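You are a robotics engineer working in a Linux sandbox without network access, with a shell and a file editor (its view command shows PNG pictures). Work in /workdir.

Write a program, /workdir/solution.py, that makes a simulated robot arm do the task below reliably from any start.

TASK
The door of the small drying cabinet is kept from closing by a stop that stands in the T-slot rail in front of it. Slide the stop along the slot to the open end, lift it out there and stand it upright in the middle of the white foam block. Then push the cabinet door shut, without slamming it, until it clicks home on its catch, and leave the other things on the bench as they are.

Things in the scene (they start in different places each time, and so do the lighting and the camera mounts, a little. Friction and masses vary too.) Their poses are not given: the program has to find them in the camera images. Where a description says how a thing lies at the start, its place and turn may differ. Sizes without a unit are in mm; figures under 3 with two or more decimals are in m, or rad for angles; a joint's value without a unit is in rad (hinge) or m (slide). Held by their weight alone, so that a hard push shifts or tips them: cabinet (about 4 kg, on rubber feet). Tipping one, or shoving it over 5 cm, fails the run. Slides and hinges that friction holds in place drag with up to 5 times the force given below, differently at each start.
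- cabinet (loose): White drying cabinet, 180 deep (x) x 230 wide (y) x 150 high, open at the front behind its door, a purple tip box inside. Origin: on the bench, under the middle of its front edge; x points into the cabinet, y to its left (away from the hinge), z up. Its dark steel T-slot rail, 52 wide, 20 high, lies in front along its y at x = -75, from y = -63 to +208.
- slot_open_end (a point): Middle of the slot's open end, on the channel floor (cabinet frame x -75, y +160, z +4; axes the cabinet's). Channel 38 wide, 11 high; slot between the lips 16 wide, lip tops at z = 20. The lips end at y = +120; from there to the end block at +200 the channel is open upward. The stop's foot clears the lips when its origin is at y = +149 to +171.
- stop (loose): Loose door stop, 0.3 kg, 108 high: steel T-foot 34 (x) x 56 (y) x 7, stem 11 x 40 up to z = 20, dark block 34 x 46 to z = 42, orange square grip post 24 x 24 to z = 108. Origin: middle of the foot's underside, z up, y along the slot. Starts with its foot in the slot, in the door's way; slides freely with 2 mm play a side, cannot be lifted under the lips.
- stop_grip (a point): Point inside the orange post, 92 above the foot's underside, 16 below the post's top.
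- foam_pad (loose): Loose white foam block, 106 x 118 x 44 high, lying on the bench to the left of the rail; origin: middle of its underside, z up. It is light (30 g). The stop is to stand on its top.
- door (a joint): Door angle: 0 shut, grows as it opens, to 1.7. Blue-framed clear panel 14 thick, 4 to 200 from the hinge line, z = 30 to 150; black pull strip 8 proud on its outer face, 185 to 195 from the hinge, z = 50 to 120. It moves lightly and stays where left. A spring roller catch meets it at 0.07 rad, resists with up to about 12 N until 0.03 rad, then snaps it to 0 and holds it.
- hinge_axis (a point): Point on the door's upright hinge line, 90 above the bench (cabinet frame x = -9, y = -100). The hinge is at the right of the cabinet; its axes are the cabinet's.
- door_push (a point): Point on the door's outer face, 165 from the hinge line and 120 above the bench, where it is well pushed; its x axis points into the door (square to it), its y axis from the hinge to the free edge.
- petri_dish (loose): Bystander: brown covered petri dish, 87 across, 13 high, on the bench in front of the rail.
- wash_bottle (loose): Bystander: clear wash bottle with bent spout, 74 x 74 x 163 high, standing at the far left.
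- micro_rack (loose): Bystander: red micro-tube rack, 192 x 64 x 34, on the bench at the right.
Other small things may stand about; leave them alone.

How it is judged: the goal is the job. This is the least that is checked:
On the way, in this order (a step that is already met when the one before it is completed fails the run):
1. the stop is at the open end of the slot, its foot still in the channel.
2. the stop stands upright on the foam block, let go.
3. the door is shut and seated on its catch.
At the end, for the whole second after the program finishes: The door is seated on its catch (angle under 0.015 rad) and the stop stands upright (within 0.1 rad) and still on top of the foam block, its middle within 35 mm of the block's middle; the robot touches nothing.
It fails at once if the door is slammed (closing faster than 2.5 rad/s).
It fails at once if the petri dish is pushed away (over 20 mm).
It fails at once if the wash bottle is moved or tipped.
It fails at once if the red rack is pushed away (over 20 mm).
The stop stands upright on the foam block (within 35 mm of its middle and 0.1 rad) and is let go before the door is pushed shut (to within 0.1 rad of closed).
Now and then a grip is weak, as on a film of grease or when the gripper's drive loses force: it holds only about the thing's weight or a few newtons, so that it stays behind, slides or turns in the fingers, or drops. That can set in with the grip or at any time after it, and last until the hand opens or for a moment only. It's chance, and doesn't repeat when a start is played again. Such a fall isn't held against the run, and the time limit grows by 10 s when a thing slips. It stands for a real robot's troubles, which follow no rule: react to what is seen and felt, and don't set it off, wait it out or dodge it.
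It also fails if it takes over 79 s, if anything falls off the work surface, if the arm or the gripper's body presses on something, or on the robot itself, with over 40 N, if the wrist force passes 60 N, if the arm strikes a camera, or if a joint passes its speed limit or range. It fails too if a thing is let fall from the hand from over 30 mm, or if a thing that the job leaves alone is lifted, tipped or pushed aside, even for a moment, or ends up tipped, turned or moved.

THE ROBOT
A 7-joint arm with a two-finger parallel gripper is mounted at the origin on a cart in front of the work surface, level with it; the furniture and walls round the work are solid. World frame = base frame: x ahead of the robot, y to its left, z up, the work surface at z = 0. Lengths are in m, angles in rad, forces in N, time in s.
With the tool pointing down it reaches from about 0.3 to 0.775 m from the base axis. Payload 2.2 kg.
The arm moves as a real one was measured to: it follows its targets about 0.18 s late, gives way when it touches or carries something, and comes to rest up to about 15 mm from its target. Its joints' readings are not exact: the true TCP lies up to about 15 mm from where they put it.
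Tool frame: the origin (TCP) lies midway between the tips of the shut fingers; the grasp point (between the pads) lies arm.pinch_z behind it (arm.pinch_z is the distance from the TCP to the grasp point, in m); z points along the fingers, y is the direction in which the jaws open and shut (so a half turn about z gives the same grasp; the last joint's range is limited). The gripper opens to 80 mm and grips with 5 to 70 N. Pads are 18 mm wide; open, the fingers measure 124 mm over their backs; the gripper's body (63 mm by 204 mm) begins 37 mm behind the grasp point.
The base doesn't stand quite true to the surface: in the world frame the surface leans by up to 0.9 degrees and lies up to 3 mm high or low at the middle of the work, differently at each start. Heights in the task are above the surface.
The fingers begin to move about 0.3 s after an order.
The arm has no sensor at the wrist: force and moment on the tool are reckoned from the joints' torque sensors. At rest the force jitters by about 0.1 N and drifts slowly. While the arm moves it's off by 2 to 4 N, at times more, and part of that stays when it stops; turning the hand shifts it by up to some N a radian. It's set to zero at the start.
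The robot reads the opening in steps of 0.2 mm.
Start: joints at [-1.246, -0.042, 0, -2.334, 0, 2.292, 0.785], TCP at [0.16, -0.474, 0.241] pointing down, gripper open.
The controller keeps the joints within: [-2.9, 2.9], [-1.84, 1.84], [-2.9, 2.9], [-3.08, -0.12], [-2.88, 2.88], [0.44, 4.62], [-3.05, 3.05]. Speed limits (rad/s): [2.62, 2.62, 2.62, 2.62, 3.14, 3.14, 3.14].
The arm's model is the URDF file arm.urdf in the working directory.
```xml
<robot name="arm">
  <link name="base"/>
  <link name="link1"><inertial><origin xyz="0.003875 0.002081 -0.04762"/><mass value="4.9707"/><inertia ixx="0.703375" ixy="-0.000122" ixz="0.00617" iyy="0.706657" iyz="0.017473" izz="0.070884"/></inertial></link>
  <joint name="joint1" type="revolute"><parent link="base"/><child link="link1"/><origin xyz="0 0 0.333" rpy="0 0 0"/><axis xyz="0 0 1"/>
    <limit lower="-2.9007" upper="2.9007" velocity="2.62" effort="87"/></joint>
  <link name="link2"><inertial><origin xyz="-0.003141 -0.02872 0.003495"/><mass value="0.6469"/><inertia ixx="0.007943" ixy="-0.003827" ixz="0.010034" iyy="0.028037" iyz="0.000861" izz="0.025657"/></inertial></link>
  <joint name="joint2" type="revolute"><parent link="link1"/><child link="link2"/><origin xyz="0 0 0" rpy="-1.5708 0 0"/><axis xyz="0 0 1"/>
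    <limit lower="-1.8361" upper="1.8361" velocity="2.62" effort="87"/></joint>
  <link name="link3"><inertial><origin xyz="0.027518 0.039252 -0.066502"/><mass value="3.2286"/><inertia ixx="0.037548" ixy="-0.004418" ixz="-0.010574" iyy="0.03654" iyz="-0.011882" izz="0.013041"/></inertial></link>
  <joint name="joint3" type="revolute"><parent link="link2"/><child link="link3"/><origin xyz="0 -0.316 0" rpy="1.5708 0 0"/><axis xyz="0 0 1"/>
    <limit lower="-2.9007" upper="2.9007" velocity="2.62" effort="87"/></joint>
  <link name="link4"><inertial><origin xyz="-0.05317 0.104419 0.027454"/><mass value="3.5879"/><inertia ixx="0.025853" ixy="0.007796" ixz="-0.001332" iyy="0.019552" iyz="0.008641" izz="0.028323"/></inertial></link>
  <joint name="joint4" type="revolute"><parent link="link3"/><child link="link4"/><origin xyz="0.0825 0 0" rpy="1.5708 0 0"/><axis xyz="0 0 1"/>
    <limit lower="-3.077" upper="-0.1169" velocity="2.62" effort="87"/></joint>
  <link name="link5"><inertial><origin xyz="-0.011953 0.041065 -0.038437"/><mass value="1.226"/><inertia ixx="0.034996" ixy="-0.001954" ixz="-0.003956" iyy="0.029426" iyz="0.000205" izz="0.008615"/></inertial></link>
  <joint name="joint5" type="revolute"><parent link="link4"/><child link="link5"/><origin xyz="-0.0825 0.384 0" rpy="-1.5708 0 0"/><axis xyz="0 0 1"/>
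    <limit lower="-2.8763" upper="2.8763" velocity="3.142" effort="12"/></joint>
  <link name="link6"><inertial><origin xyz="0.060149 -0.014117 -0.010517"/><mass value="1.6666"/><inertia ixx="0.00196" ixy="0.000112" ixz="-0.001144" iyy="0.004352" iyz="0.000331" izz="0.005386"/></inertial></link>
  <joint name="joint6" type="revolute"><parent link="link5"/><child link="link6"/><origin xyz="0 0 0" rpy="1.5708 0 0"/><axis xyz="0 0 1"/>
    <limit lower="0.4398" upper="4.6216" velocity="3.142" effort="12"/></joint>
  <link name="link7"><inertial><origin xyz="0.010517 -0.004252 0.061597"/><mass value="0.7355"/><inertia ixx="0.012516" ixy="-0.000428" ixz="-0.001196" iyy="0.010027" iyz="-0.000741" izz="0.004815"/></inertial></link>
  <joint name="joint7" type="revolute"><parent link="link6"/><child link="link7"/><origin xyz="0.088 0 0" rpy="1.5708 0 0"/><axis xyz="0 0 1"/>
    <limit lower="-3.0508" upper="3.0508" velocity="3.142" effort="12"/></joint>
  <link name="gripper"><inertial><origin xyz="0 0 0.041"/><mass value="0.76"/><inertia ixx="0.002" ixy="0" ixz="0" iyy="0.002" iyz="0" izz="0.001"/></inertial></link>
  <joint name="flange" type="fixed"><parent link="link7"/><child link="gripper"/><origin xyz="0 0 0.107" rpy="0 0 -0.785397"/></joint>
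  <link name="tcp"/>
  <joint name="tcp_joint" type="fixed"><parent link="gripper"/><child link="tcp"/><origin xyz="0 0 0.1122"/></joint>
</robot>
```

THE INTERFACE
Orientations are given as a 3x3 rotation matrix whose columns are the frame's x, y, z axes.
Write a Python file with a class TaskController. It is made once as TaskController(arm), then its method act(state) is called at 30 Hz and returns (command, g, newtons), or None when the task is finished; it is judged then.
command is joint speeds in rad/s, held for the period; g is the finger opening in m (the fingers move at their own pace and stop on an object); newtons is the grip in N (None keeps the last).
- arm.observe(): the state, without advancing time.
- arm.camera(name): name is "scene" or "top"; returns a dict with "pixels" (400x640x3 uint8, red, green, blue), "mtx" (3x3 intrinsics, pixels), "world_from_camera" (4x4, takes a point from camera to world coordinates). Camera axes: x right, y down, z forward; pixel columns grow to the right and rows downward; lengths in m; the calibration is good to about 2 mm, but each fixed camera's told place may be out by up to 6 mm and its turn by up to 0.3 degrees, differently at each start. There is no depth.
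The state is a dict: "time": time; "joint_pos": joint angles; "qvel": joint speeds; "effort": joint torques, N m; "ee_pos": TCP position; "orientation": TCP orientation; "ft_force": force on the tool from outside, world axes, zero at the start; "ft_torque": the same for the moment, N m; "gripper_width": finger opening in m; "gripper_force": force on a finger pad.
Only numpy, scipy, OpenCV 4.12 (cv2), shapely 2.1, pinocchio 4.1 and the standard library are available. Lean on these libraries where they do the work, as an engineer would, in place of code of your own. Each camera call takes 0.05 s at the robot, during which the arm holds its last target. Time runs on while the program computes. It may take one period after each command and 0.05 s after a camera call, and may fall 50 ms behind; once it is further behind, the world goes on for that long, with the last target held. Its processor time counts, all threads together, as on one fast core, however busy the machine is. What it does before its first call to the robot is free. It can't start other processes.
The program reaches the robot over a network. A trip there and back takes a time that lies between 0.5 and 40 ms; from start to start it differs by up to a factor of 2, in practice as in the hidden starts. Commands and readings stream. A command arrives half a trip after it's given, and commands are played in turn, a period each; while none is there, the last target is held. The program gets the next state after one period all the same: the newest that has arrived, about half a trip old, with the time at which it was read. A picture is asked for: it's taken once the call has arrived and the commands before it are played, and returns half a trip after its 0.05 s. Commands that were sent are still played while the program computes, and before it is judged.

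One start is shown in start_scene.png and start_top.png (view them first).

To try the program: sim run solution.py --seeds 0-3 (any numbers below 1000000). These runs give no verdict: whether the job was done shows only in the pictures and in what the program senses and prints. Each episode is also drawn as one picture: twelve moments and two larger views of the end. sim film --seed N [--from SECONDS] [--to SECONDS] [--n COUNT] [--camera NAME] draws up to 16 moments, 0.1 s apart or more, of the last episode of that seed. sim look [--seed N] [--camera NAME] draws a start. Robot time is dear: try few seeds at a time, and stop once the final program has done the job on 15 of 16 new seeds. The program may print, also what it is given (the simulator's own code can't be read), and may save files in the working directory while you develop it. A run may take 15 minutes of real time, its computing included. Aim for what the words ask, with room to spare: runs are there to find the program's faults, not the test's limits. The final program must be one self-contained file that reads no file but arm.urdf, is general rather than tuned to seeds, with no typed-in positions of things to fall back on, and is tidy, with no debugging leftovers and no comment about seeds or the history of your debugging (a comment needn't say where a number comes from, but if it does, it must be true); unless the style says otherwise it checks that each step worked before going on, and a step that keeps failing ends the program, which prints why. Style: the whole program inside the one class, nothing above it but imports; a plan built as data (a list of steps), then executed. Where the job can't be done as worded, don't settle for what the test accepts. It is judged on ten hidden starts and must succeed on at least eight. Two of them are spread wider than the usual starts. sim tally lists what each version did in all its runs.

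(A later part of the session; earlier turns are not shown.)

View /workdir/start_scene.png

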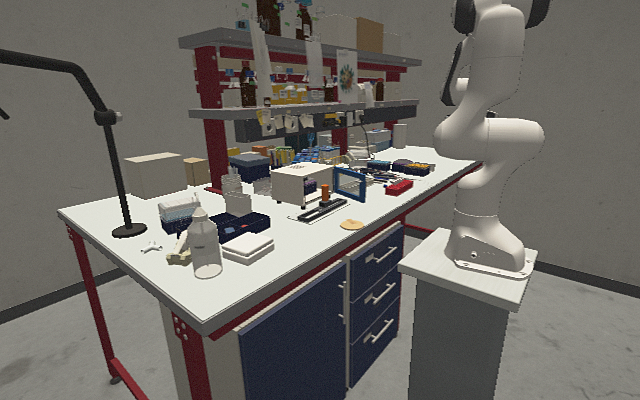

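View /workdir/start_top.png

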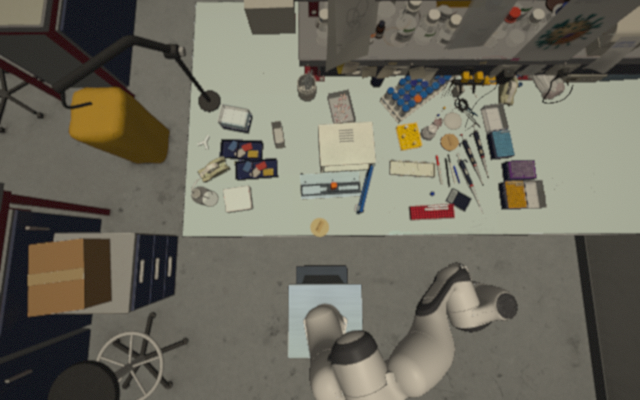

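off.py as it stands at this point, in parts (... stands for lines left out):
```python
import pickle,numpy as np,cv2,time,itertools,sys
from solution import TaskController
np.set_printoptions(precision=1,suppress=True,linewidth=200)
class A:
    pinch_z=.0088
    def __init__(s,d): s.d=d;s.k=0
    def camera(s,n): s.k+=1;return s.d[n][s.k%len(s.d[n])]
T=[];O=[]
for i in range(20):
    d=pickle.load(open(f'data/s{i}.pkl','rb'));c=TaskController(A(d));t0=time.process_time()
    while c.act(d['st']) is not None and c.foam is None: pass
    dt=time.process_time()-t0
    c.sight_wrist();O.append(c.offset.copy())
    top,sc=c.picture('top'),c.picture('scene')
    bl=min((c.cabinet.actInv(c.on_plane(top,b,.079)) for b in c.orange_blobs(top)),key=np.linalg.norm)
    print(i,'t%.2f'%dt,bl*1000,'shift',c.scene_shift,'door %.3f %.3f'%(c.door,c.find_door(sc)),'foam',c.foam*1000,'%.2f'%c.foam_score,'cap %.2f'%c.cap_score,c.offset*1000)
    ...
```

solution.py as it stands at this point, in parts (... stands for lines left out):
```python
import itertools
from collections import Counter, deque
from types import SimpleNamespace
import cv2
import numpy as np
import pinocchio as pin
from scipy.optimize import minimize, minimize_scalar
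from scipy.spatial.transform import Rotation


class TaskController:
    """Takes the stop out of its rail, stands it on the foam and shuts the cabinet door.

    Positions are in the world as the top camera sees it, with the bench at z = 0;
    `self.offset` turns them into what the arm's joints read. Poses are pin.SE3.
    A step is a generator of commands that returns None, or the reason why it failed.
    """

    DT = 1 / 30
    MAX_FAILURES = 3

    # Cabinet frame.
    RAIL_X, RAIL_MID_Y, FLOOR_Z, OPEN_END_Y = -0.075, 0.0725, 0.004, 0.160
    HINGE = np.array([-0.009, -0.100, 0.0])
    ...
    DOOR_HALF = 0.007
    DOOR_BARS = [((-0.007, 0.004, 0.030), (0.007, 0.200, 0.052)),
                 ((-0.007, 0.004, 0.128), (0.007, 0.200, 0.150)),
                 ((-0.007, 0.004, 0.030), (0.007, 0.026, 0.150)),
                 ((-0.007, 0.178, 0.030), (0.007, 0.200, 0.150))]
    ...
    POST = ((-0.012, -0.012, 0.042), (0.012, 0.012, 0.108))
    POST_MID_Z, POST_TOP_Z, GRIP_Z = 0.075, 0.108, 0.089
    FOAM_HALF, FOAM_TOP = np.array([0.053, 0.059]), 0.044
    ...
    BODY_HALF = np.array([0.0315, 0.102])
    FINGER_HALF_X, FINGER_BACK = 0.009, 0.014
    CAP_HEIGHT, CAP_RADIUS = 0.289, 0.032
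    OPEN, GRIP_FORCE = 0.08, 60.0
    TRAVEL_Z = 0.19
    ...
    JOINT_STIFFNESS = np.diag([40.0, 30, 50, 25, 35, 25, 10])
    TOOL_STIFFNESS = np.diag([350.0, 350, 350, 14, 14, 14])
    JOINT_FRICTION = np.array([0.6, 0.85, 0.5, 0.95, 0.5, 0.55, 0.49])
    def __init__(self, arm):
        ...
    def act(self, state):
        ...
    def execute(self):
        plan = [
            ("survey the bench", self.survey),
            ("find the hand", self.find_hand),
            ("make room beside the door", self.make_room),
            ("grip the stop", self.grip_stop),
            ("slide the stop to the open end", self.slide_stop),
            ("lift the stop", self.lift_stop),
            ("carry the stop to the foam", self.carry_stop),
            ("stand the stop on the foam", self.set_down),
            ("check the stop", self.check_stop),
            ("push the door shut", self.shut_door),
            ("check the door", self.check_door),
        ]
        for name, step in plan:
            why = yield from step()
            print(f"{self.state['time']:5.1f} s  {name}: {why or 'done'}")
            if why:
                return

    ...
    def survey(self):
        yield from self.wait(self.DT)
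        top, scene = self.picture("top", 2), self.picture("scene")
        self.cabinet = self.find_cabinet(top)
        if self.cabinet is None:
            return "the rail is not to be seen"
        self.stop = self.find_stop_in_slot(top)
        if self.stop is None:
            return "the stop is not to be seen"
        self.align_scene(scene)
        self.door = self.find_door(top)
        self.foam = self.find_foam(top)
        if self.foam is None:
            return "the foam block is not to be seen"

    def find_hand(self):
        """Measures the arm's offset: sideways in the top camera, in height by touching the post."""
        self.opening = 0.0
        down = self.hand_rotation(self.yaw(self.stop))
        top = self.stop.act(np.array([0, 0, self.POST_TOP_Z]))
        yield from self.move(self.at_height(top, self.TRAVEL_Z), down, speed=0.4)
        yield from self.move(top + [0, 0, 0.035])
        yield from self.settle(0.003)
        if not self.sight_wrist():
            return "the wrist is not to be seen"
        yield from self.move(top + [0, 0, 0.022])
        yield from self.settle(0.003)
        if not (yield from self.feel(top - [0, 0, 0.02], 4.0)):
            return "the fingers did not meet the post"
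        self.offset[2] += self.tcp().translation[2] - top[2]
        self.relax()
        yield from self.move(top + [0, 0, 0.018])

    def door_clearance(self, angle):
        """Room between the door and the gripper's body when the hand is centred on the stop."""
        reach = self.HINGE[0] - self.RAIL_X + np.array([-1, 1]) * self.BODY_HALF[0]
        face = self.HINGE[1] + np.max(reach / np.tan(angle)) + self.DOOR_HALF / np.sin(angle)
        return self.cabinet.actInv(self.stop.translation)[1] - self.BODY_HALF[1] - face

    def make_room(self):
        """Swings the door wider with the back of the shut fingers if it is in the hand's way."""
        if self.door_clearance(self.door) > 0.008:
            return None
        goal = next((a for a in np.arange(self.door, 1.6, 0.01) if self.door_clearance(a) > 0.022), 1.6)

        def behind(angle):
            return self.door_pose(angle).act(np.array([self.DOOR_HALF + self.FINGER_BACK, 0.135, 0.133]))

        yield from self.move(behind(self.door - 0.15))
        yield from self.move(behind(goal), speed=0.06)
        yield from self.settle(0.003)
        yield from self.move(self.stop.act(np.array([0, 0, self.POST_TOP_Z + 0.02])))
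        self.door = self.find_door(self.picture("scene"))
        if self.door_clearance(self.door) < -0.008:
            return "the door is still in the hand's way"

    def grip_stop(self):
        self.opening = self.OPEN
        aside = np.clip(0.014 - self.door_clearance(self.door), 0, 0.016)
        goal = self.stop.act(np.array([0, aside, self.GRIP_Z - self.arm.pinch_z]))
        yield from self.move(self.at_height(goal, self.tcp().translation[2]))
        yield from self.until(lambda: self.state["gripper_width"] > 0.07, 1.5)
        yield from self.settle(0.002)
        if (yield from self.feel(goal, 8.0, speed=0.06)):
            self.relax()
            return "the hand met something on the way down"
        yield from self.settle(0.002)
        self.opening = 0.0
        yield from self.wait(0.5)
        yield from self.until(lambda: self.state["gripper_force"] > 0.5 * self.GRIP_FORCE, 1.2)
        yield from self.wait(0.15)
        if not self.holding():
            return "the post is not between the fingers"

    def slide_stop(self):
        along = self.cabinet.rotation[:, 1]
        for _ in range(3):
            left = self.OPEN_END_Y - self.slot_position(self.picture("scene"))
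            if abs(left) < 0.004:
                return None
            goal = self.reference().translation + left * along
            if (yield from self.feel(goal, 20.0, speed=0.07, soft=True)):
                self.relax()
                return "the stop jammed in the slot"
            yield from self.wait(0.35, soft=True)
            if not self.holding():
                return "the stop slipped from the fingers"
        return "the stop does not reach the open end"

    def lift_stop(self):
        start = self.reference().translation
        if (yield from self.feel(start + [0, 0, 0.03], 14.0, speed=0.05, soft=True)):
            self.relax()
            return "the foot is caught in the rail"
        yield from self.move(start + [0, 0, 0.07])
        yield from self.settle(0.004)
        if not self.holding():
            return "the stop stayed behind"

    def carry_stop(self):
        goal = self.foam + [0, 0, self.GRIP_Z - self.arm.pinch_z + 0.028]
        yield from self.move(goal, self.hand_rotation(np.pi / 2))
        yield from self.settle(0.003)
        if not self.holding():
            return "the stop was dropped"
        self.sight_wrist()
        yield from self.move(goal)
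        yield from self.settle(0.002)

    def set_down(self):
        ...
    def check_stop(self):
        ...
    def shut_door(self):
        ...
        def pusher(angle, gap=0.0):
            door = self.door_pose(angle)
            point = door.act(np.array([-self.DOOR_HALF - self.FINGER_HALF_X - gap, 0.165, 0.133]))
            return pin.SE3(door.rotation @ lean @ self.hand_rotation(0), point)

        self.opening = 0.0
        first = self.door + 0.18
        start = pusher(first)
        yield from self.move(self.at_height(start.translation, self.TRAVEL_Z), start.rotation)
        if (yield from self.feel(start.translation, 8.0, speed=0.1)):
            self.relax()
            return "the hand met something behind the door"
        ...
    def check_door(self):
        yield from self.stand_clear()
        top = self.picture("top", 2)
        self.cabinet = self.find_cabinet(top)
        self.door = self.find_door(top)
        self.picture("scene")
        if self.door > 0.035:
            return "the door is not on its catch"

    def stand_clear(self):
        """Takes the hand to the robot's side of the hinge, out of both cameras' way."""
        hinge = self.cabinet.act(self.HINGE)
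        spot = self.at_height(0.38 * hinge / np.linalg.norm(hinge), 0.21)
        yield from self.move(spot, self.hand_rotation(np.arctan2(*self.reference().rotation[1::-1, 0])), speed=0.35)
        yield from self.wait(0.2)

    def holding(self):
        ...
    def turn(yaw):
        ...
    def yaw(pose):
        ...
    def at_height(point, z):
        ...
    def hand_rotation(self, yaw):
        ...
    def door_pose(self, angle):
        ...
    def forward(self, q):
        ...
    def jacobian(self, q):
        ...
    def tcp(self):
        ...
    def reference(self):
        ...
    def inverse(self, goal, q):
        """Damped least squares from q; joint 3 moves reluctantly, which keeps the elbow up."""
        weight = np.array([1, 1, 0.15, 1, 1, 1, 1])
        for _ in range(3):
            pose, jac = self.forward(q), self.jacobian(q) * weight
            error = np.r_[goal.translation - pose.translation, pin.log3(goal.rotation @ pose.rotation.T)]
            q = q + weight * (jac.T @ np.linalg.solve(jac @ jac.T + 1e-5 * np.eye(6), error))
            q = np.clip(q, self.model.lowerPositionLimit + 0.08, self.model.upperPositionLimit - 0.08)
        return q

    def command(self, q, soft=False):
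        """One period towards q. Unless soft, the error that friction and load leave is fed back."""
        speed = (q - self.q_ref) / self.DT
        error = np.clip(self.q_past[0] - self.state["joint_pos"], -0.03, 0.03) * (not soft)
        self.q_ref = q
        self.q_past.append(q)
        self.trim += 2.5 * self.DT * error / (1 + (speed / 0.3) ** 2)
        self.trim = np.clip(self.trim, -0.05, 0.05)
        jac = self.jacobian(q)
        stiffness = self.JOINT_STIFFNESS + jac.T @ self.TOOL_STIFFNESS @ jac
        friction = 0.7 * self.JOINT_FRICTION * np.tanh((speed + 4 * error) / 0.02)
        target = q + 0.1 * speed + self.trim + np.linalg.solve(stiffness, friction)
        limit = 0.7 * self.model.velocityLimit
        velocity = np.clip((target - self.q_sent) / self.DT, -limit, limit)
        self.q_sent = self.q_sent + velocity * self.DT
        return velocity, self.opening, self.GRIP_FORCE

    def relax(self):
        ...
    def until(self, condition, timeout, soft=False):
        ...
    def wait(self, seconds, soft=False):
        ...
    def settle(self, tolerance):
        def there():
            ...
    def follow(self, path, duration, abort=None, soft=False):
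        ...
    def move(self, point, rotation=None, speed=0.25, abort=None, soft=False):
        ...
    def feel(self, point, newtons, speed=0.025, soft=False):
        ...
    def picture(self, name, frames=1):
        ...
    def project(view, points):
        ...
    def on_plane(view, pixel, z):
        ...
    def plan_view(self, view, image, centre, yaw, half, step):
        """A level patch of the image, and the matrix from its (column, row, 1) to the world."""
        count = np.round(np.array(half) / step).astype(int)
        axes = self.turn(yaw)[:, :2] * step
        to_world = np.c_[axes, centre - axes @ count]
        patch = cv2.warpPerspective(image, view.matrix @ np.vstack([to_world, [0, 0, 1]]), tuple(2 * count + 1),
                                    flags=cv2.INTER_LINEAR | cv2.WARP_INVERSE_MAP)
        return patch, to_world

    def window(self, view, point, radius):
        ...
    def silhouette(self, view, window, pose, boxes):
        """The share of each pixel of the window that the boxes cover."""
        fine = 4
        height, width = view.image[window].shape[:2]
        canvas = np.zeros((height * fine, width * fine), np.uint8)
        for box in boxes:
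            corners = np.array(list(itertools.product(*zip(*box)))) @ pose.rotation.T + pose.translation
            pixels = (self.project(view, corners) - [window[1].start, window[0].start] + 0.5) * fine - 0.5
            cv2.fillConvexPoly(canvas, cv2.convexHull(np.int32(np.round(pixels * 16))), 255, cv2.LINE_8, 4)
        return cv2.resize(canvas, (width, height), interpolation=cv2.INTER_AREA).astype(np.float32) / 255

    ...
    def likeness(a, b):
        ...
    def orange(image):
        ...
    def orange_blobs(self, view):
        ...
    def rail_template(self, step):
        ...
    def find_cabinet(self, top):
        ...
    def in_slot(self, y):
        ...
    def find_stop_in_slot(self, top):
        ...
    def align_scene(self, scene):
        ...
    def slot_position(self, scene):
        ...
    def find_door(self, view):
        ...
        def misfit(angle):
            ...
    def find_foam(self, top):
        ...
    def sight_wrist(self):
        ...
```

```bash
cd /workdir; cp solution.py v_first.py; cat > solution.py <<'E'
import itertools
from collections import Counter, deque
from types import SimpleNamespace

import cv2
import numpy as np
import pinocchio as pin
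from scipy.optimize import minimize, minimize_scalar


class TaskController:
    """Takes the stop out of its rail, stands it on the foam and shuts the cabinet door.

    Positions are in the world as the top camera sees it, with the bench at z = 0; poses are
    pin.SE3. The hand's attitude is (yaw, pitch): its jaws always open level, and pitch 0 is
    straight down. A step is a generator of commands that returns None, or why it failed.
    """

    DT = 1 / 30
    MAX_FAILURES = 3
    UP = np.array([0.0, 0.0, 1.0])

    # Cabinet frame.
    RAIL_X, RAIL_MID_Y, FLOOR_Z, OPEN_END_Y = -0.075, 0.0725, 0.004, 0.160
    HINGE = np.array([-0.009, -0.100, 0.0])
    # Door frame: x into the door, y from the hinge to the free edge. Boxes are (low, high).
    DOOR_HALF, DOOR_BAR_Z, DOOR_WIDEST = 0.007, 0.133, 1.6
    DOOR_BARS = [((-0.007, 0.004, 0.030), (0.007, 0.200, 0.052)),
                 ((-0.007, 0.004, 0.128), (0.007, 0.200, 0.150)),
                 ((-0.007, 0.004, 0.030), (0.007, 0.026, 0.150)),
                 ((-0.007, 0.178, 0.030), (0.007, 0.200, 0.150))]
    # Stop frame.
    POST = [((-0.012, -0.012, 0.042), (0.012, 0.012, 0.108))]
    BLOCK = [((-0.017, -0.023, 0.020), (0.017, 0.023, 0.042))]
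    POST_MID_Z, POST_TOP_Z, GRIP_Z = 0.075, 0.108, 0.089
    FOAM_HALF, FOAM_TOP = np.array([0.053, 0.059]), 0.044
    # Hand. The cap is the dark disc on top of the wrist, on the tool's axis.
    BODY_HALF = np.array([0.0315, 0.102])
    FINGER_EDGE, FINGER_BACK = 0.006, 0.014
    CAP_HEIGHT, CAP_RADIUS = 0.295, 0.032
    OPEN, GRIP_FORCE = 0.08, 60.0
    TRAVEL_Z, CARRY_Z = 0.2, 0.072
    # Approximate model of the arm's servo, for feed-forward.
    JOINT_STIFFNESS = np.diag([40.0, 30, 50, 25, 35, 25, 10])
    TOOL_STIFFNESS = np.diag([350.0, 350, 350, 14, 14, 14])
    JOINT_FRICTION = np.array([0.6, 0.85, 0.5, 0.95, 0.5, 0.55, 0.49])

    def __init__(self, arm):
        cv2.setNumThreads(1)
        self.arm = arm
        self.model = pin.buildModelFromUrdf("arm.urdf")
        self.data = self.model.createData()
        self.tcp_id = self.model.getFrameId("tcp")
        # What the joints' readings lack: seven angles and a shift, with their covariance.
        self.bias = np.zeros(10)
        self.bias_spread = np.diag([0.006] * 7 + [0.004, 0.004, 0.003]) ** 2
        self.hand_found = False
        self.state = self.script = None
        self.cabinet = self.door = self.foam = self.stop = self.grasp = None
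        self.first_views, self.scene_shift = None, np.zeros(2)
        self.opening = self.OPEN

    def act(self, state):
        self.state = state
        if self.script is None:
            self.q_ref = np.array(state["joint_pos"])
            self.q_sent, self.q_past = self.q_ref, deque([self.q_ref] * 3, maxlen=3)
            self.speed, self.trim, self.free_trim = np.zeros((3, 7))
            self.attitude = np.array([self.heading(self.tcp().rotation[:, 0]), 0.0])
            self.script = self.execute()
        return next(self.script, None)

    # ------------------------------------------------------------------ plan

    def make_plan(self):
        """The steps that remain, given where the survey found the stop."""
        plan = []
        if self.stop_in_rail():
            if not self.hand_found:
                plan += [("find the hand", self.find_hand)]
            plan += [("make room beside the door", self.make_room),
                     ("grip the stop", self.grip_in_rail),
                     ("slide the stop to the open end", self.slide_stop),
                     ("lift the stop out", self.lift_out)]
        elif not self.stop_on_foam():
            plan += [("pick the stop up again", self.pick_up)]
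        if plan:
            plan += [("carry the stop to the foam", self.carry_stop),
                     ("stand the stop on the foam", self.let_go),
                     ("check the stop", self.check_stop)]
        return plan + [("push the door shut", self.shut_door), ("check the door", self.check_door)]

    def execute(self):
        """Runs the plan. After a failed step it frees the hand, looks again and plans anew."""
        failures = Counter()
        survey = ("survey the bench", self.survey)
        plan = [survey]
        while plan:
            name, step = plan.pop(0)
            why = yield from step()
            print(f"{self.state['time']:5.1f} s  {name}: {why or 'done'}")
            if why:
                failures[name] += 1
                if failures[name] >= self.MAX_FAILURES:
                    print(f"Giving up: '{name}' failed {failures[name]} times, last because {why}.")
                    return
                plan = [("free the hand", self.let_go), survey]
            elif step == self.survey:
                plan = self.make_plan()

    # ----------------------------------------------------------------- steps

    def survey(self):
        """Finds the cabinet, the door, the foam and the stop, with the arm out of the way."""
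        if self.first_views:
            yield from self.stand_clear()
        top, scene = self.picture("top", 2), self.picture("scene")
        cabinet = self.find_cabinet(top)
        if cabinet is None:
            return "the rail is not to be seen"
        self.cabinet = cabinet
        foam = self.find_foam(top)
        if foam is None:
            return "the foam block is not to be seen"
        self.foam = foam
        stop = self.find_moved_stop(top, scene) if self.first_views else self.find_first_stop(top, scene)
        if stop is None:
            return "the stop is not to be seen"
        self.stop = stop
        self.door = self.find_door([top, scene])

    def find_hand(self):
        """Measures the arm's bias: sideways with the top camera, in height by touching the post."""
        self.opening = 0.0
        top = self.stop.act(self.POST_TOP_Z * self.UP)
        yield from self.move(self.at_height(top, self.TRAVEL_Z), (self.heading(self.stop.rotation[:, 0]), 0), 0.35)
        yield from self.move(top + 0.04 * self.UP)
        yield from self.settle(0.003)
        if not self.sight_wrist():
            return "the wrist is not to be seen"
        yield from self.move(top + 0.028 * self.UP)
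        yield from self.settle(0.003)
        if not (yield from self.feel(top - 0.02 * self.UP, 4.5)):
            return "the fingers did not meet the post"
        tip = self.tcp().translation
        self.correct_bias(tip, self.UP[None], top - tip, 0.001)
        self.hand_found = True
        yield from self.move(top + 0.02 * self.UP)

    def make_room(self):
        """Swings the door wider with the back of the shut fingers if it is in the hand's way."""
        if self.door_clearance(self.door) > 0.008:
            return None
        angles = np.arange(self.door, self.DOOR_WIDEST, 0.01)
        goal = next((angle for angle in angles if self.door_clearance(angle) > 0.022), self.DOOR_WIDEST)

        def inside(angle):
            return self.door_pose(angle).act(np.array([self.DOOR_HALF + self.FINGER_BACK, 0.135, self.DOOR_BAR_Z]))

        self.opening = 0.0
        hover = self.stop.act((self.POST_TOP_Z + 0.02) * self.UP)
        yield from self.approach(hover, (self.heading(self.stop.rotation[:, 0]), 0))
        yield from self.move(inside(self.door - 0.15))
        blocked = yield from self.feel(inside(goal), 10.0, 0.05)
        yield from self.wait(0.2)
        yield from self.move(hover)
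        self.door = self.find_door([self.picture("scene")])
        if self.door_clearance(self.door) < -0.01:
            return "the door is blocked" if blocked else "the door is still in the hand's way"

    def grip_in_rail(self):
        aside = np.clip(0.014 - self.door_clearance(self.door), 0, 0.018)
        point = self.stop.act(np.array([0, aside, self.GRIP_Z]))
        return (yield from self.grip(point, (self.heading(self.stop.rotation[:, 0]), 0)))

    def slide_stop(self):
        along = self.cabinet.rotation[:, 1]
        for _ in range(4):
            place = self.cabinet.actInv(self.tcp().translation)[1]
            left = self.OPEN_END_Y - place - self.stop_displacement(self.in_slot(place), along)
            if abs(left) < 0.005:
                self.stop = self.in_slot(self.OPEN_END_Y - left)
                return None
            if (yield from self.feel(self.reference().translation + left * along, 15.0, 0.07, soft=True)):
                return "the stop jams in the slot"
            yield from self.wait(0.3, soft=True)
            if not self.holding():
                return "the stop slipped from the fingers"
        return "the stop does not reach the open end"

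    def lift_out(self):
        """Lifts a little to try the grip, while the rail still guides the foot, and then clear."""
        start = self.tcp().translation
        self.grasp = self.tcp().actInv(self.stop)
        for height, speed in ((0.014, 0.04), (self.CARRY_Z - self.FLOOR_Z, 0.08)):
            if (yield from self.feel(start + height * self.UP, 14.0, speed)):
                return "the foot is caught in the rail"
            yield from self.settle(0.003)
            if not self.holding() or self.stop_displacement(self.tcp() * self.grasp, -self.UP) > 0.007:
                return "the stop slipped in the fingers"

    def pick_up(self):
        """Takes a stop that has left the hand; one that has fallen over is turned upright in the air."""
        axis = self.stop.rotation[:, 2]
        tilt = np.arccos(np.clip(axis[2], -1, 1))
        if tilt == 0:
            yaw, pitch = self.heading(self.stop.rotation[:, 0]), 0.0
        else:
            mid_range = self.heading(self.stop.translation) + np.pi / 4
            yaw = mid_range + (self.heading(axis) - mid_range + np.pi) % (2 * np.pi) - np.pi
            pitch = tilt / 3
            self.stop = pin.SE3(pin.rpy.rpyToMatrix(0, tilt, yaw), self.stop.translation)
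        point = self.stop.act(self.GRIP_Z * self.UP)
        why = yield from self.grip(self.at_height(point, max(point[2], 0.017)), (yaw, pitch))
        if why:
            return why
        self.grasp = self.tcp().actInv(self.stop)
        above = self.at_height(self.reference().translation, self.CARRY_Z + self.GRIP_Z)
        yield from self.move(above, speed=0.12)
        if tilt:
            yield from self.move(above, (np.pi / 2, 0))
            yield from self.move(above, (np.pi / 2, pitch - tilt))
        if not self.holding():
            return "the stop slipped from the fingers"

    def carry_stop(self):
        """Ends with the jaws along x, which keeps the gripper's long body away from the bottle."""
        attitude = (np.pi / 2, self.attitude[1])
        foot = self.hand_rotation(attitude) @ self.grasp.translation
        goal = self.at_height(self.foam, self.CARRY_Z) - foot
        yield from self.move(goal, attitude, 0.16, abort=lambda: not self.holding())
        yield from self.settle(0.003)
        if not self.holding():
            return "the stop was dropped"

    def let_go(self):
        """Lowers what the hand holds until it rests, opens, and draws the hand back and up."""
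        if self.grasp is not None:
            if self.holding():
                floor = self.at_height(self.reference().translation, 0.005)
                if not (yield from self.feel(floor, 6.0, 0.03)):
                    return "the stop met nothing to rest on"
                yield from self.wait(0.2)
            self.opening = self.OPEN
            if not (yield from self.until(lambda: self.state["gripper_width"] > 0.06, 2.0)):
                return "the fingers do not open"
            self.grasp = None
        hand = self.reference()
        if hand.translation[2] < self.TRAVEL_Z - 0.02:
            back = hand.act(-0.05 * self.UP) if self.attitude[1] else hand.translation
            yield from self.move(back)
            yield from self.move(self.at_height(back, self.TRAVEL_Z))

    def check_stop(self):
        why = yield from self.survey()
        if why or not self.stop_on_foam():
            return why or "the stop does not stand in the middle of the foam"

    def shut_door(self):
        """Sweeps the door round with the shut fingertips, then presses it slowly through its catch."""
        def pusher(angle):
            door = self.door_pose(angle)
            point = door.act(np.array([-self.DOOR_HALF - self.FINGER_EDGE, 0.175, self.DOOR_BAR_Z]))
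            return point, (self.heading(door.rotation[:, 0]), -0.25)

        self.opening = 0.0
        first, last = max(self.door, 0) + 0.2, 0.15
        point, attitude = pusher(first)
        yield from self.move(self.at_height(point, self.TRAVEL_Z), attitude)
        if (yield from self.feel(point, 8.0, 0.08)):
            return "the hand met something behind the door"
        before = np.array(self.state["ft_force"])
        if (yield from self.follow(lambda u: pusher(first + u * (last - first)), (first - last) / 0.4, 0.6,
                                   lambda: np.linalg.norm(self.state["ft_force"] - before) > 20)):
            self.relax()
            return "the door is blocked"
        yield from self.wait(0.2)

        inward = self.cabinet.rotation[:, 0]
        before, pressed = np.array(self.state["ft_force"]), []

        def clicked():
            """The catch holds the fingers still while the force builds up, then lets them through."""
            force = (before - self.state["ft_force"]) @ inward
            if pressed or force > 6:
                pressed.append(self.tcp().translation @ inward)
            return force > 30 or (pressed and pressed[-1] - pressed[0] > 0.007)

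        self.free_trim = self.trim.copy()
        yield from self.move(self.reference().translation + 0.09 * inward, speed=0.022, abort=clicked)
        self.relax()
        yield from self.move(self.tcp().translation - 0.02 * inward)
        yield from self.move(self.at_height(self.reference().translation, self.TRAVEL_Z))

    def check_door(self):
        why = yield from self.check_stop()
        if why or self.door > 0.032:
            return why or "the door is not on its catch"

    # ---------------------------------------------------------- parts of steps

    def grip(self, point, attitude):
        """Closes the fingers with the pads at point, coming along the tool's axis."""
        axis = self.hand_rotation(attitude)[:, 2]
        goal = point + self.arm.pinch_z * axis
        self.opening = self.OPEN
        yield from self.approach(goal - 0.048 * axis, attitude)
        yield from self.until(lambda: self.state["gripper_width"] > 0.07, 1.5)
        yield from self.settle(0.002)
        if (yield from self.feel(goal, 8.0, 0.05)) and (goal - self.tcp().translation) @ axis > 0.008:
            return "the hand met something on the way down"
        yield from self.settle(0.002)
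        self.opening = 0.0
        self.grasp = self.reference().actInv(self.stop)
        yield from self.wait(0.5)
        yield from self.until(lambda: self.state["gripper_force"] > 0.5 * self.GRIP_FORCE, 1.2, soft=True)
        yield from self.wait(0.15, soft=True)
        if not self.holding():
            return "the post is not between the fingers"

    def approach(self, point, attitude):
        """Goes to point; from afar, over the top of the cabinet and the door."""
        if np.linalg.norm((point - self.reference().translation)[:2]) > 0.04:
            yield from self.move(self.at_height(point, max(point[2], self.TRAVEL_Z)), attitude, 0.3)
        yield from self.move(point, attitude)

    def stand_clear(self):
        """Takes the hand to the robot's side of the hinge, out of both cameras' way."""
        hinge = self.cabinet.act(self.HINGE)
        spot = self.at_height(0.38 * hinge / np.linalg.norm(hinge), self.TRAVEL_Z + 0.01)
        if np.linalg.norm(spot - self.reference().translation) > 0.01:
            yield from self.move(spot, (np.clip(self.attitude[0], -1.6, 1.6), 0), 0.3)
            yield from self.wait(0.2)

    def holding(self):
        return 0.020 < self.state["gripper_width"] < 0.036

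    def stop_in_rail(self):
        x, y, z = self.cabinet.actInv(self.stop.translation)
        return self.stop.rotation[2, 2] > 0.98 and abs(x - self.RAIL_X) < 0.008 and -0.06 < y < 0.18 and z < 0.013

    def stop_on_foam(self):
        error = self.stop.translation - self.foam
        return self.stop.rotation[2, 2] > 0.995 and np.linalg.norm(error[:2]) < 0.018 and abs(error[2]) < 0.015

    def door_clearance(self, angle):
        """Room between the door and the gripper's body when the hand is centred on the stop."""
        reach = self.HINGE[0] - self.RAIL_X + np.array([-1, 1]) * self.BODY_HALF[0]
        face = self.HINGE[1] + np.max(reach / np.tan(angle)) + self.DOOR_HALF / np.sin(angle)
        return self.cabinet.actInv(self.stop.translation)[1] - self.BODY_HALF[1] - face

    # -------------------------------------------------------------- geometry

    @staticmethod
    def turn(yaw):
        return pin.rpy.rpyToMatrix(0.0, 0.0, float(yaw))

    @staticmethod
    def heading(vector):
        return np.arctan2(vector[1], vector[0])

    @staticmethod
    def at_height(point, z):
        return np.array([point[0], point[1], z])

    @staticmethod
    def hand_rotation(attitude):
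        return pin.rpy.rpyToMatrix(np.pi, float(attitude[1]), float(attitude[0]))

    def door_pose(self, angle):
        return self.cabinet * pin.SE3(self.turn(angle), self.HINGE)

    def in_slot(self, y):
        return self.cabinet * pin.SE3(np.eye(3), np.array([self.RAIL_X, y, self.FLOOR_Z]))

    def forward(self, q):
        pin.framesForwardKinematics(self.model, self.data, q + self.bias[:7])
        pose = self.data.oMf[self.tcp_id]
        return pin.SE3(pose.rotation.copy(), pose.translation + self.bias[7:])

    def jacobian(self, q):
        return pin.computeFrameJacobian(self.model, self.data, q, self.tcp_id, pin.LOCAL_WORLD_ALIGNED)

    def tcp(self):
        return self.forward(np.array(self.state["joint_pos"]))

    def reference(self):
        return self.forward(self.q_ref)

    def inverse(self, point, rotation, q):
        """Damped least squares from q; joint 3 moves reluctantly, which keeps the elbow up."""
        weight = np.array([1, 1, 0.15, 1, 1, 1, 1])
        for _ in range(3):
            pose, jac = self.forward(q), self.jacobian(q) * weight
            error = np.r_[point - pose.translation, pin.log3(rotation @ pose.rotation.T)]
            q = q + weight * (jac.T @ np.linalg.solve(jac @ jac.T + 1e-4 * np.eye(6), error))
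            q = np.clip(q, self.model.lowerPositionLimit + 0.12, self.model.upperPositionLimit - 0.12)
        return q

    def correct_bias(self, point, directions, error, noise):
        """Kalman update: along the directions, this point of the hand is really further by error."""
        jac = self.jacobian(np.array(self.state["joint_pos"]))
        lever = pin.skew(point - self.tcp().translation)
        effect = directions @ np.c_[jac[:3] - lever @ jac[3:], np.eye(3)]
        total = effect @ self.bias_spread @ effect.T + noise ** 2 * np.eye(len(directions))
        gain = self.bias_spread @ effect.T @ np.linalg.inv(total)
        self.bias = self.bias + gain @ directions @ error
        self.bias_spread = self.bias_spread - gain @ effect @ self.bias_spread

    # ---------------------------------------------------------------- motion

    def command(self, q, soft=False):
        """One period towards q. Unless soft, the error that friction and load leave is fed back."""
        speed = (q - self.q_ref) / self.DT
        acceleration = np.clip((speed - self.speed) / self.DT, -3, 3)
        error = np.clip(self.q_past[0] - self.state["joint_pos"], -0.03, 0.03) * (not soft)
        self.q_ref, self.speed = q, speed
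        self.q_past.append(q)
        self.trim = np.clip(self.trim + 2.5 * self.DT * error / (1 + (speed / 0.2) ** 2), -0.05, 0.05)
        jac = self.jacobian(q)
        stiffness = self.JOINT_STIFFNESS + jac.T @ self.TOOL_STIFFNESS @ jac
        torque = 0.7 * self.JOINT_FRICTION * np.tanh((speed + 4 * error) / 0.02)
        torque += 0.8 * pin.crba(self.model, self.data, q) @ acceleration
        target = q + 0.1 * speed + self.trim + np.linalg.solve(stiffness, torque)
        limit = 0.7 * self.model.velocityLimit
        velocity = np.clip((target - self.q_sent) / self.DT, -limit, limit)
        self.q_sent = self.q_sent + velocity * self.DT
        return velocity, self.opening, self.GRIP_FORCE

    def relax(self):
        """Stops pressing: the reference goes back to where the arm is."""
        self.q_ref = np.array(self.state["joint_pos"])
        self.q_past.extend([self.q_ref] * 3)
        self.trim = self.free_trim

    def until(self, condition, timeout, soft=False):
        for _ in range(round(timeout / self.DT)):
            if condition():
                return True
            yield self.command(self.q_ref, soft)
        return False

    def wait(self, seconds, soft=False):
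        yield from self.until(lambda: False, seconds, soft)

    def settle(self, tolerance):
        def there():
            error = np.linalg.norm(self.tcp().translation - self.reference().translation)
            return error < tolerance and np.abs(self.state["qvel"]).max() < 0.03

        yield from self.until(there, 1.0)

    def follow(self, path, duration, ramp, abort=None, soft=False):
        """Tracks path(0..1) -> (point, attitude) with smooth ends; True if abort() cut it short."""
        count = int(np.ceil((max(duration, ramp) + ramp) / self.DT))
        times = (np.arange(count) + 0.5) * self.DT
        pace = np.sin(np.pi / 2 * np.clip(np.minimum(times, times[::-1]) / ramp, 0, 1)) ** 2
        askew = pin.log3(self.reference().rotation @ self.hand_rotation(path(0)[1]).T)
        for u in np.cumsum(pace) / pace.sum():
            if abort and abort():
                return True
            point, self.attitude = path(u)
            rotation = pin.exp3((1 - u) * askew) @ self.hand_rotation(self.attitude)
            yield self.command(self.inverse(point, rotation, self.q_ref), soft)
        return False

    def move(self, point, attitude=None, speed=0.25, abort=None, soft=False):
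        start, before = self.reference().translation, np.array(self.attitude)
        swing = np.zeros(2) if attitude is None else attitude - before
        distance, angle = np.linalg.norm(point - start), np.linalg.norm(swing)
        if distance < 0.0005 and angle < 0.005:
            return False
        duration = max(distance / speed, angle / 1.2, np.sqrt(distance / 0.45), np.sqrt(angle / 2.5))
        ramp = max(0.2, distance / duration / 0.45, angle / duration / 2.5)
        return (yield from self.follow(lambda u: (start + u * (point - start), before + u * swing),
                                       duration, ramp, abort, soft))

    def feel(self, point, newtons, speed=0.025, soft=False):
        """Moves straight towards point; if that many newtons oppose it, relaxes and returns True."""
        direction = point - self.reference().translation
        direction /= np.linalg.norm(direction) + 1e-9
        before = np.array(self.state["ft_force"])
        self.free_trim = self.trim.copy()
        met = yield from self.move(point, speed=speed, soft=soft,
                                   abort=lambda: (before - self.state["ft_force"]) @ direction > newtons)
        if met:
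            self.relax()
        return met

    # ---------------------------------------------------------- image tools

    def picture(self, name, frames=1):
        shots = [self.arm.camera(name) for _ in range(frames)]
        placed = shots[0]["world_from_camera"]
        view = SimpleNamespace(name=name, eye=placed[:3, 3], matrix=shots[0]["mtx"] @ np.linalg.inv(placed)[:3],
                               image=np.mean([shot["pixels"] for shot in shots], axis=0, dtype=np.float32))
        if name == "scene":
            self.shift_view(view, self.scene_shift)
        return view

    @staticmethod
    def shift_view(view, pixels):
        view.matrix[:2] += np.outer(pixels, view.matrix[2])

    @staticmethod
    def project(view, points):
        rays = points @ view.matrix[:, :3].T + view.matrix[:, 3]
        return rays[..., :2] / rays[..., 2:]

    @staticmethod
    def on_plane(view, pixel, z):
        plane = np.array([[1, 0, 0], [0, 1, 0], [0, 0, z], [0, 0, 1]])
        point = np.linalg.solve(view.matrix @ plane, [*pixel, 1])
        return np.array([*point[:2] / point[2], z])

    def plan_view(self, view, image, centre, yaw, half, step):
        """A level patch of the image, and the matrix from its (column, row, 1) to the world."""
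        count = np.round(np.array(half) / step).astype(int)
        axes = self.turn(yaw)[:, :2] * step
        to_world = np.c_[axes, centre - axes @ count]
        patch = cv2.warpPerspective(image, view.matrix @ np.vstack([to_world, [0, 0, 1]]), tuple(2 * count + 1),
                                    flags=cv2.INTER_LINEAR | cv2.WARP_INVERSE_MAP)
        return patch, to_world

    def window(self, view, point, radius):
        column, row = np.clip(self.project(view, point), 0, view.image.shape[1::-1]).astype(int)
        return np.s_[max(row - radius, 0):row + radius, max(column - radius, 0):column + radius]

    def silhouette(self, view, window, pose, boxes):
        """The share of each pixel of the window that the boxes cover."""
        fine = 4
        height, width = view.image[window].shape[:2]
        canvas = np.zeros((height * fine, width * fine), np.uint8)
        for box in boxes:
            corners = np.array(list(itertools.product(*zip(*box)))) @ pose.rotation.T + pose.translation
            pixels = (self.project(view, corners) - [window[1].start, window[0].start] + 0.5) * fine - 0.5
            cv2.fillConvexPoly(canvas, cv2.convexHull(np.int32(np.round(pixels * 16))), 255, cv2.LINE_8, 4)
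        cover = cv2.resize(canvas, (width, height), interpolation=cv2.INTER_AREA).astype(np.float32) / 255
        return cv2.GaussianBlur(cover, (5, 5), 0.7)

    @staticmethod
    def likeness(a, b):
        a, b = (a - a.mean()).ravel(), (b - b.mean()).ravel()
        return float(a @ b / (np.linalg.norm(a) * np.linalg.norm(b) + 1e-9))

    @staticmethod
    def orange(image):
        """0 to 1 per pixel: how much it has the post's colour, in light, shade or glare."""
        red, green, blue = np.moveaxis(image, -1, 0)
        strength = np.minimum((red - green - 15) / 20, (red - blue - 25) / 30)
        return np.clip(strength, 0, 1) * (green - blue > 0.12 * (red - blue))

    @staticmethod
    def blobs(weight):
        """The centres of the patches in a weight image, the largest first."""
        _, labels, stats, _ = cv2.connectedComponentsWithStats(np.uint8(weight > 0.2))
        areas = stats[:, cv2.CC_STAT_AREA]
        centres = []
        for label in np.argsort(-areas):
            if label and areas[label] >= 14:
                rows, columns = np.nonzero(labels == label)
                centres.append(np.average(np.c_[columns, rows], axis=0, weights=weight[rows, columns]))
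        return centres

    def new_orange(self, view):
        """Orange that did not belong to some other thing in the first pictures."""
        return self.orange(view.image) * self.first_views[view.name].plain

    def new_dark(self, top):
        ratio = top.image.max(axis=2) / (self.first_views["top"].image.max(axis=2) + 1)
        return np.clip((0.8 - ratio / np.median(ratio[::8, ::8])) / 0.2, 0, 1)

    # --------------------------------------------------------- finding things

    def rail_template(self, step):
        x, y = np.meshgrid(np.arange(-0.036, 0.0361, step / 4), np.arange(-0.144, 0.1441, step / 4))
        x, y = np.abs(x), y + self.RAIL_MID_Y
        steel = (x < 0.0265) & (y > -0.063) & (y < 0.208)
        steel &= ~((x < 0.007) & (y > -0.055) & (y < 0.130)) & ~((x < 0.018) & (y > 0.120) & (y < 0.200))
        return cv2.GaussianBlur(np.float32(~steel), (0, 0), 0.012 / step)[::4, ::4].copy()

    def find_cabinet(self, top):
        """Finds the rail anywhere ahead in reach, then fits it finely; it gives the cabinet's frame."""
        grey = np.ascontiguousarray(top.image[..., 1])
        template, matches = self.rail_template(0.004), []
        middle = np.array(template.shape[::-1]) // 2
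        for yaw in np.arange(-0.78, 0.79, 0.06):
            patch, to_world = self.plan_view(top, grey, np.array([0.55, 0, 0.012]), yaw, (0.3, 0.5), 0.004)
            _, score, _, corner = cv2.minMaxLoc(cv2.matchTemplate(patch, template, cv2.TM_CCOEFF_NORMED))
            matches.append((score, yaw, to_world @ [*(corner + middle), 1]))
        score, yaw, centre = max(matches, key=lambda match: match[0])
        if score < 0.55:
            return None
        patch, to_world = self.plan_view(top, grey, centre, yaw, (0.036, 0.144), 0.002)
        post, _ = self.plan_view(top, self.orange(top.image), centre, yaw, (0.036, 0.144), 0.002)
        usable = 1 - cv2.dilate(np.uint8(post > 0.5), np.ones((27, 73), np.uint8))
        try:
            _, warp = cv2.findTransformECC(self.rail_template(0.002), patch, np.eye(2, 3, dtype=np.float32),
                                           cv2.MOTION_EUCLIDEAN, (3, 50, 1e-5), usable, 1)
        except cv2.error:
            return None
        rotation = self.turn(yaw + self.heading(warp[:, 0]))
        centre = to_world @ [*(warp @ [*(2 * middle), 1]), 1]
        return pin.SE3(rotation, centre - rotation @ [self.RAIL_X, self.RAIL_MID_Y, 0.012])

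    def find_door(self, views):
        evidence = []
        for view in views:
            window = self.window(view, self.cabinet.act(self.HINGE + [-0.08, 0.08, 0.09]), 50)
            image = view.image[window]
            blue = np.clip((image[..., 2] - image[..., 0]) / (image.sum(axis=2) + 20) - 0.06, 0, 0.15)
            evidence.append((view, window, blue))

        def misfit(angle):
            return -sum(self.likeness(blue, self.silhouette(view, window, self.door_pose(angle), self.DOOR_BARS))
                        for view, window, blue in evidence)

        rough = min(np.arange(0, 1.75, 0.05), key=misfit)
        return minimize_scalar(misfit, bounds=(rough - 0.06, rough + 0.06), options={"xatol": 0.002}).x

    def find_foam(self, top):
        """The middle of the foam's top: a plain, light rectangle of its size, left of the rail."""
        image, step = top.image, 0.003
        if self.first_views:
            stop = np.uint8(np.maximum(self.new_orange(top), self.new_dark(top)) > 0.9)
            stop = cv2.dilate(cv2.morphologyEx(stop, cv2.MORPH_OPEN, np.ones((3, 3))), np.ones((9, 9)))
            near = self.window(top, self.foam, 45)
            image = image.copy()
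            image[near] = cv2.inpaint(np.uint8(image[near]), stop[near].copy(), 3, cv2.INPAINT_TELEA)
            centre, radius = self.foam, 0.1
        else:
            centre, radius = self.cabinet.act(np.array([-0.15, 0.42, 0])), 0.33
        image = np.log(cv2.GaussianBlur(image, (0, 0), 0.6) + 10)
        half = np.round(self.FOAM_HALF / step).astype(int)
        best, found = 0.1, None
        for yaw in np.arange(0, np.pi, np.pi / 30):
            patch, to_world = self.plan_view(top, image, self.at_height(centre, 0.8 * self.FOAM_TOP), yaw,
                                             [radius + 0.065] * 2, step)
            slopes = [cv2.Sobel(patch, -1, dx, 1 - dx, scale=1 / 8) for dx in (1, 0)]
            slopes = [np.minimum(cv2.transform(slope ** 2, np.ones((1, 3))) / 0.04 ** 2, 1) ** 0.25
                      for slope in slopes]
            across_x = cv2.blur(slopes[0], (1, 2 * half[1] - 5))
            across_y = cv2.blur(slopes[1], (2 * half[0] - 5, 1))
            sides = np.array([np.roll(across_x, sign * half[0], 1) for sign in (1, -1)]
                             + [np.roll(across_y, sign * half[1], 0) for sign in (1, -1)])
            rough = cv2.blur(np.maximum(*slopes), tuple(2 * half - 5))
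            score = (sides.min(axis=0) + sides.mean(axis=0)) / 2 - 1.5 * rough
            light = cv2.blur(patch[..., 0], tuple(2 * half - 5)) > np.median(patch[::4, ::4, 0]) - 0.1
            rows, columns = np.indices(score.shape)
            x, y = np.tensordot(to_world[:2], [columns, rows, np.ones_like(rows)], 1)
            allowed = light & (np.hypot(x, y) < 0.8) & (np.hypot(x - centre[0], y - centre[1]) < radius)
            _, value, _, at = cv2.minMaxLoc(score, np.uint8(allowed))
            if value > best:
                best, found = value, self.at_height(to_world @ [*at, 1], self.FOAM_TOP)
        return found

    def find_first_stop(self, top, scene):
        """Finds the stop in its slot, aligns the scene camera on it and keeps both pictures."""
        places = [self.cabinet.actInv(self.on_plane(top, blob, self.FLOOR_Z + self.POST_MID_Z))
                  for blob in self.blobs(self.orange(top.image))]
        stop = next((self.in_slot(y) for x, y, _ in places if abs(x - self.RAIL_X) < 0.015 and -0.05 < y < 0.19), None)
        if stop is None:
            return None
        middle = stop.act(self.POST_MID_Z * self.UP)
        shifts = [blob - self.project(scene, middle) for blob in self.blobs(self.orange(scene.image))]
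        shifts = [shift for shift in shifts if np.linalg.norm(shift) < 10]
        if not shifts:
            return None
        self.scene_shift = shifts[0]
        self.shift_view(scene, self.scene_shift)
        for view in (top, scene):
            others = self.orange(view.image)
            window = self.window(view, middle, 20)
            others[window] *= cv2.dilate(self.silhouette(view, window, stop, self.POST), np.ones((5, 5))) < 0.1
            view.plain = 1 - cv2.dilate(np.uint8(others > 0.1), np.ones((3, 3)))
        self.first_views = {"top": top, "scene": scene}
        return stop

    def find_moved_stop(self, top, scene):
        """Fits the stop to both pictures, wherever it has come to stand or lie."""
        blobs = [blob for blob in self.blobs(self.new_orange(top))
                 if 0.28 < np.linalg.norm(self.on_plane(top, blob, 0.05)) < 0.8]
        if not blobs:
            return None
        rough = self.on_plane(top, blobs[0], 0.06)
        above, beside = self.window(top, rough, 28), self.window(scene, rough, 45)
        post_above, post_beside = self.new_orange(top)[above], self.new_orange(scene)[beside]
        block_above = self.new_dark(top)[above] * (1 - post_above)

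        def misfit(pose):
            post = self.silhouette(top, above, pose, self.POST)
            block = self.silhouette(top, above, pose, self.BLOCK) * (1 - post)
            return -(self.likeness(post_above, post) + 0.5 * self.likeness(block_above, block)
                     + 0.5 * self.likeness(post_beside, self.silhouette(scene, beside, pose, self.POST)))

        def posed(height, *angles, shift=(0, 0, 0)):
            rotation = pin.rpy.rpyToMatrix(0, *angles[:2]) @ self.turn(angles[2])
            middle = self.on_plane(top, blobs[0], height + shift[2]) + [*shift[:2], 0]
            return pin.SE3(rotation, middle - self.POST_MID_Z * rotation[:, 2])

        def guesses():
            """(height of the post's middle, tilt, heading, spin), resting on the bench or the foam."""
            for support in (0.0, self.FOAM_TOP):
                for height, tilt in ((self.POST_MID_Z, 0.0), (0.016, np.pi / 2)):
                    foot = posed(support + height, tilt, 0, 0).act(self.POST_MID_Z * self.UP) - self.foam
                    if np.linalg.norm(foot[:2]) < 0.09 if support else np.linalg.norm(foot[:2]) > 0.05:
                        for heading, spin in itertools.product(np.arange(0, 2 * np.pi, np.pi / 12), (0, np.pi / 2)):
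                            yield support + height, tilt, heading, spin

        height, tilt, heading, spin = min(guesses(), key=lambda guess: misfit(posed(*guess)))
        if tilt:
            def nearby(x):
                return posed(height, tilt + 0.25 * x[3], heading + 0.1 * x[4], spin, shift=x[:3] * [0.004, 0.004, 0.012])

            fit = minimize(lambda x: misfit(nearby(x)) + 0.004 * x @ x, np.zeros(5), method="Nelder-Mead",
                           options={"initial_simplex": np.vstack([np.zeros(5), np.eye(5)]), "maxfev": 200})
            return nearby(fit.x)
        # The post is square: of its four faces, take the one nearest to how the hand last held it.
        yaw = self.attitude[0] + (heading - self.attitude[0] + np.pi / 4) % (np.pi / 2) - np.pi / 4
        stop = posed(height, 0, yaw, 0)
        x, y, _ = self.cabinet.actInv(stop.translation)
        return self.in_slot(y) if abs(x - self.RAIL_X) < 0.009 and -0.06 < y < 0.18 else stop

    def stop_displacement(self, expected, direction):
        """How far along direction the scene camera sees the held stop from where it is expected."""
        scene = self.picture("scene")
        window = self.window(scene, expected.act(self.POST_MID_Z * self.UP), 28)
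        seen = self.new_orange(scene)[window]

        def fit(distance):
            pose = pin.SE3(expected.rotation, expected.translation + distance * direction)
            return self.likeness(seen, self.silhouette(scene, window, pose, self.POST))

        return max(sorted(np.arange(-0.03, 0.0301, 0.001), key=abs), key=fit)

    def sight_wrist(self):
        """Corrects the arm's bias from where the top camera sees the wrist's cap."""
        top, step = self.picture("top"), 0.001
        expected = self.tcp().act(-self.CAP_HEIGHT * self.UP)
        patch, to_world = self.plan_view(top, np.log(top.image[..., 1] + 10), expected, 0, (0.08, 0.08), step)
        half = round(self.CAP_RADIUS / step) + 6
        radius = np.hypot(*np.mgrid[-half:half + 1, -half:half + 1])
        template = np.float32(np.tanh((radius * step - self.CAP_RADIUS) / 0.003))
        scores = cv2.matchTemplate(patch, template, cv2.TM_CCOEFF_NORMED, mask=np.uint8(radius <= half))
        _, score, _, corner = cv2.minMaxLoc(np.nan_to_num(scores, posinf=0))
        if score < 0.6:
            return False
        ray = expected - top.eye
        across = np.c_[np.eye(2), -ray[:2] / ray[2]]
        self.correct_bias(expected, across, to_world @ [*np.add(corner, half), 1] - expected, 0.0015)
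        return True
E
cat > wrap.txt <<'E'


import pickle
_Base = TaskController
class _Arm:
    def __init__(s, arm, c): s.a, s.c, s.pinch_z = arm, c, arm.pinch_z
    def camera(s, n):
        r = s.a.camera(n); s.c._pics.append((n, r, s.c.state, s.c.state['ee_pos'] - s.c.tcp().translation, s.c.scene_shift)); return r
class TaskController(_Base):
    def __init__(s, arm):
        s._pics, s._log = [], []
        super().__init__(_Arm(arm, s))
    def survey(s):
        w = yield from super().survey()
        if not w:
            print('        cab', (s.cabinet.translation*1000).round(1)[:2], 'door %.3f' % s.door, 'foam', (s.foam*1000).round()[:2], 'stop-foam', ((s.stop.translation-s.foam)*1000).round(), 'axis', s.stop.rotation[:,2].round(2), 'yaw %.2f' % s.heading(s.stop.rotation[:,0]))
        return w
    def stop_displacement(s, e, d):
        r = super().stop_displacement(e, d); s._dis = getattr(s,'_dis',[]) + [round(r*1000)]; return r
    def act(s, st):
        r = super().act(st)
        s._log.append((st, s.reference().translation.copy(), s.tcp().translation.copy(), s.trim.copy(), s.q_ref.copy()))
        if r is not None and 'HOOK' in globals(): r = HOOK(s, st, r)
        if r is None or (st['time'] > 78 and not hasattr(s, '_d')):
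            s._d = 1
            n = 'data/r%d.pkl' % (int(np.abs(s._pics[0][1]['world_from_camera'][:3, 3]).sum() * 1e7) % 1000000)
            pickle.dump(dict(log=s._log, pics=s._pics, cab=s.cabinet, foam=s.foam, stop=s.stop, door=s.door), open(n, 'wb'))
            print('FILE', n, 'bias', (s.bias * 1000).round(), 'disp', getattr(s,'_dis',0))
        return r
E
cat > off.py <<'E'
import pickle,numpy as np,cv2,time,sys
from solution import TaskController
np.set_printoptions(precision=1,suppress=True,linewidth=200)
class A:
    pinch_z=.0088
    def __init__(s,d): s.d=d;s.k=0
    def camera(s,n): s.k+=1;return s.d[n][s.k%len(s.d[n])]
def run(g):
    try:
        while 1: next(g)
    except StopIteration as e: return e.value
def nop(): yield
if __name__=='__main__':
  for i in range(20):
    d=pickle.load(open(f'data/s{i}.pkl','rb'));c=TaskController(A(d));t0=time.process_time()
    c.act(d['st']);dt=time.process_time()-t0
    top=c.picture('top');s1=c.find_moved_stop(top,c.picture('scene'))
    u,v=c.project(top,c.foam).astype(int);m=np.zeros((400,640),'u1');cv2.circle(m,(int(u),int(v)),24,1,-1)
    top.image=cv2.inpaint(top.image.astype('u1'),m,3,cv2.INPAINT_TELEA).astype('f4');c.first_views=None
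    print(i,'t%.2f'%dt,c.foam*1000,'door %.3f'%c.door,(s1.translation-c.stop.translation)*1000,'false foam',c.find_foam(top))
  for i in (0,15,16):
    p=pickle.load(open(f'data/run{i}.pkl','rb'))['pics'];d=pickle.load(open(f'data/s{i}.pkl','rb'));a=A(d);c=TaskController(a);c.act(d['st']);f=c.foam
    a.d={n:[k[1] for k in p[-3:] if k[0]==n] for n in('top','scene')};c.stand_clear=nop;t0=time.process_time()
    print(run(c.survey()),'t%.2f'%(time.process_time()-t0),(c.foam-f)*1000,(c.stop.translation-c.foam)*1000,c.stop.rotation[:,0],'%.3f'%c.door)
E
OMP_NUM_THREADS=1 python3 off.py | grep -v "survey the"
```

```text
0 t0.26 [488.3 339.6  44. ] door 1.417 [0. 0. 0.] false foam [0.4 0.6 0. ]
1 t0.25 [482.6 397.3  44. ] door 1.418 [ 0.1 -0.4  0. ] false foam [0.4 0.6 0. ]
2 t0.22 [472.4 361.1  44. ] door 1.342 [0.  0.1 0. ] false foam [0.6 0.4 0. ]
3 t0.23 [458.5 340.5  44. ] door 1.473 [-0.  -0.3  0. ] false foam [0.4 0.5 0. ]
4 t0.22 [501.6 414.9  44. ] door 1.253 [-0. -0.  0.] false foam [0.6 0.5 0. ]
5 t0.23 [463.4 286.4  44. ] door 1.274 [-0.  -0.3  0. ] false foam [0.4 0.6 0. ]
6 t0.19 [442.5 379.9  44. ] door 1.457 [-0.  -0.2  0. ] false foam None
7 t0.21 [496.3 313.1  44. ] door 1.497 [-0. -0.  0.] false foam [0.4 0.6 0. ]
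8 t0.25 [453.1 288.9  44. ] door 1.287 [ 0.  -0.2  0. ] false foam [0.4 0.2 0. ]
9 t0.22 [446.1 247.5  44. ] door 1.257 [ 0.  -0.3  0. ] false foam None
10 t0.23 [475.1 397.5  44. ] door 1.286 [ 0.  -0.4  0. ] false foam [ 0.4 -0.   0. ]
11 t0.24 [481.3 358.1  44. ] door 1.520 [0.  0.1 0. ] false foam None
12 t0.22 [473.4 210.3  44. ] door 1.518 [-0.  -0.2  0. ] false foam [0.4 0.6 0. ]
13 t0.21 [528.7 218.1  44. ] door 1.529 [0. 0. 0.] false foam [0.4 0.6 0. ]
14 t0.23 [489.6 320.5  44. ] door 1.353 [ 0.1 -0.5  0. ] false foam [ 0.4 -0.   0. ]
15 t0.23 [461.5 229.9  44. ] door 1.311 [0. 0. 0.] false foam None
16 t0.20 [461.4 337.2  44. ] door 1.264 [-0.  -0.1  0. ] false foam None
17 t0.19 [457.3 214.8  44. ] door 1.476 [-0.  -0.4  0. ] false foam None
18 t0.24 [474.9 292.8  44. ] door 1.397 [0.  0.1 0. ] false foam [0.4 0.6 0. ]
19 t0.24 [468.5 452.3  44. ] door 1.349 [0.  0.1 0. ] false foam None
the foam block is not to be seen t0.09 [0. 0. 0.] [ 135.2 -343.9  -40. ] [ 1.  -0.2  0. ] 1.417
None t0.16 [-6.   0.6  0. ] [-5.2 14.6  0. ] [-0. -1.  0.] 0.052
the foam block is not to be seen t0.08 [0. 0. 0.] [ 142.5 -357.1  -40. ] [ 1.  -0.1  0. ] 1.264
```

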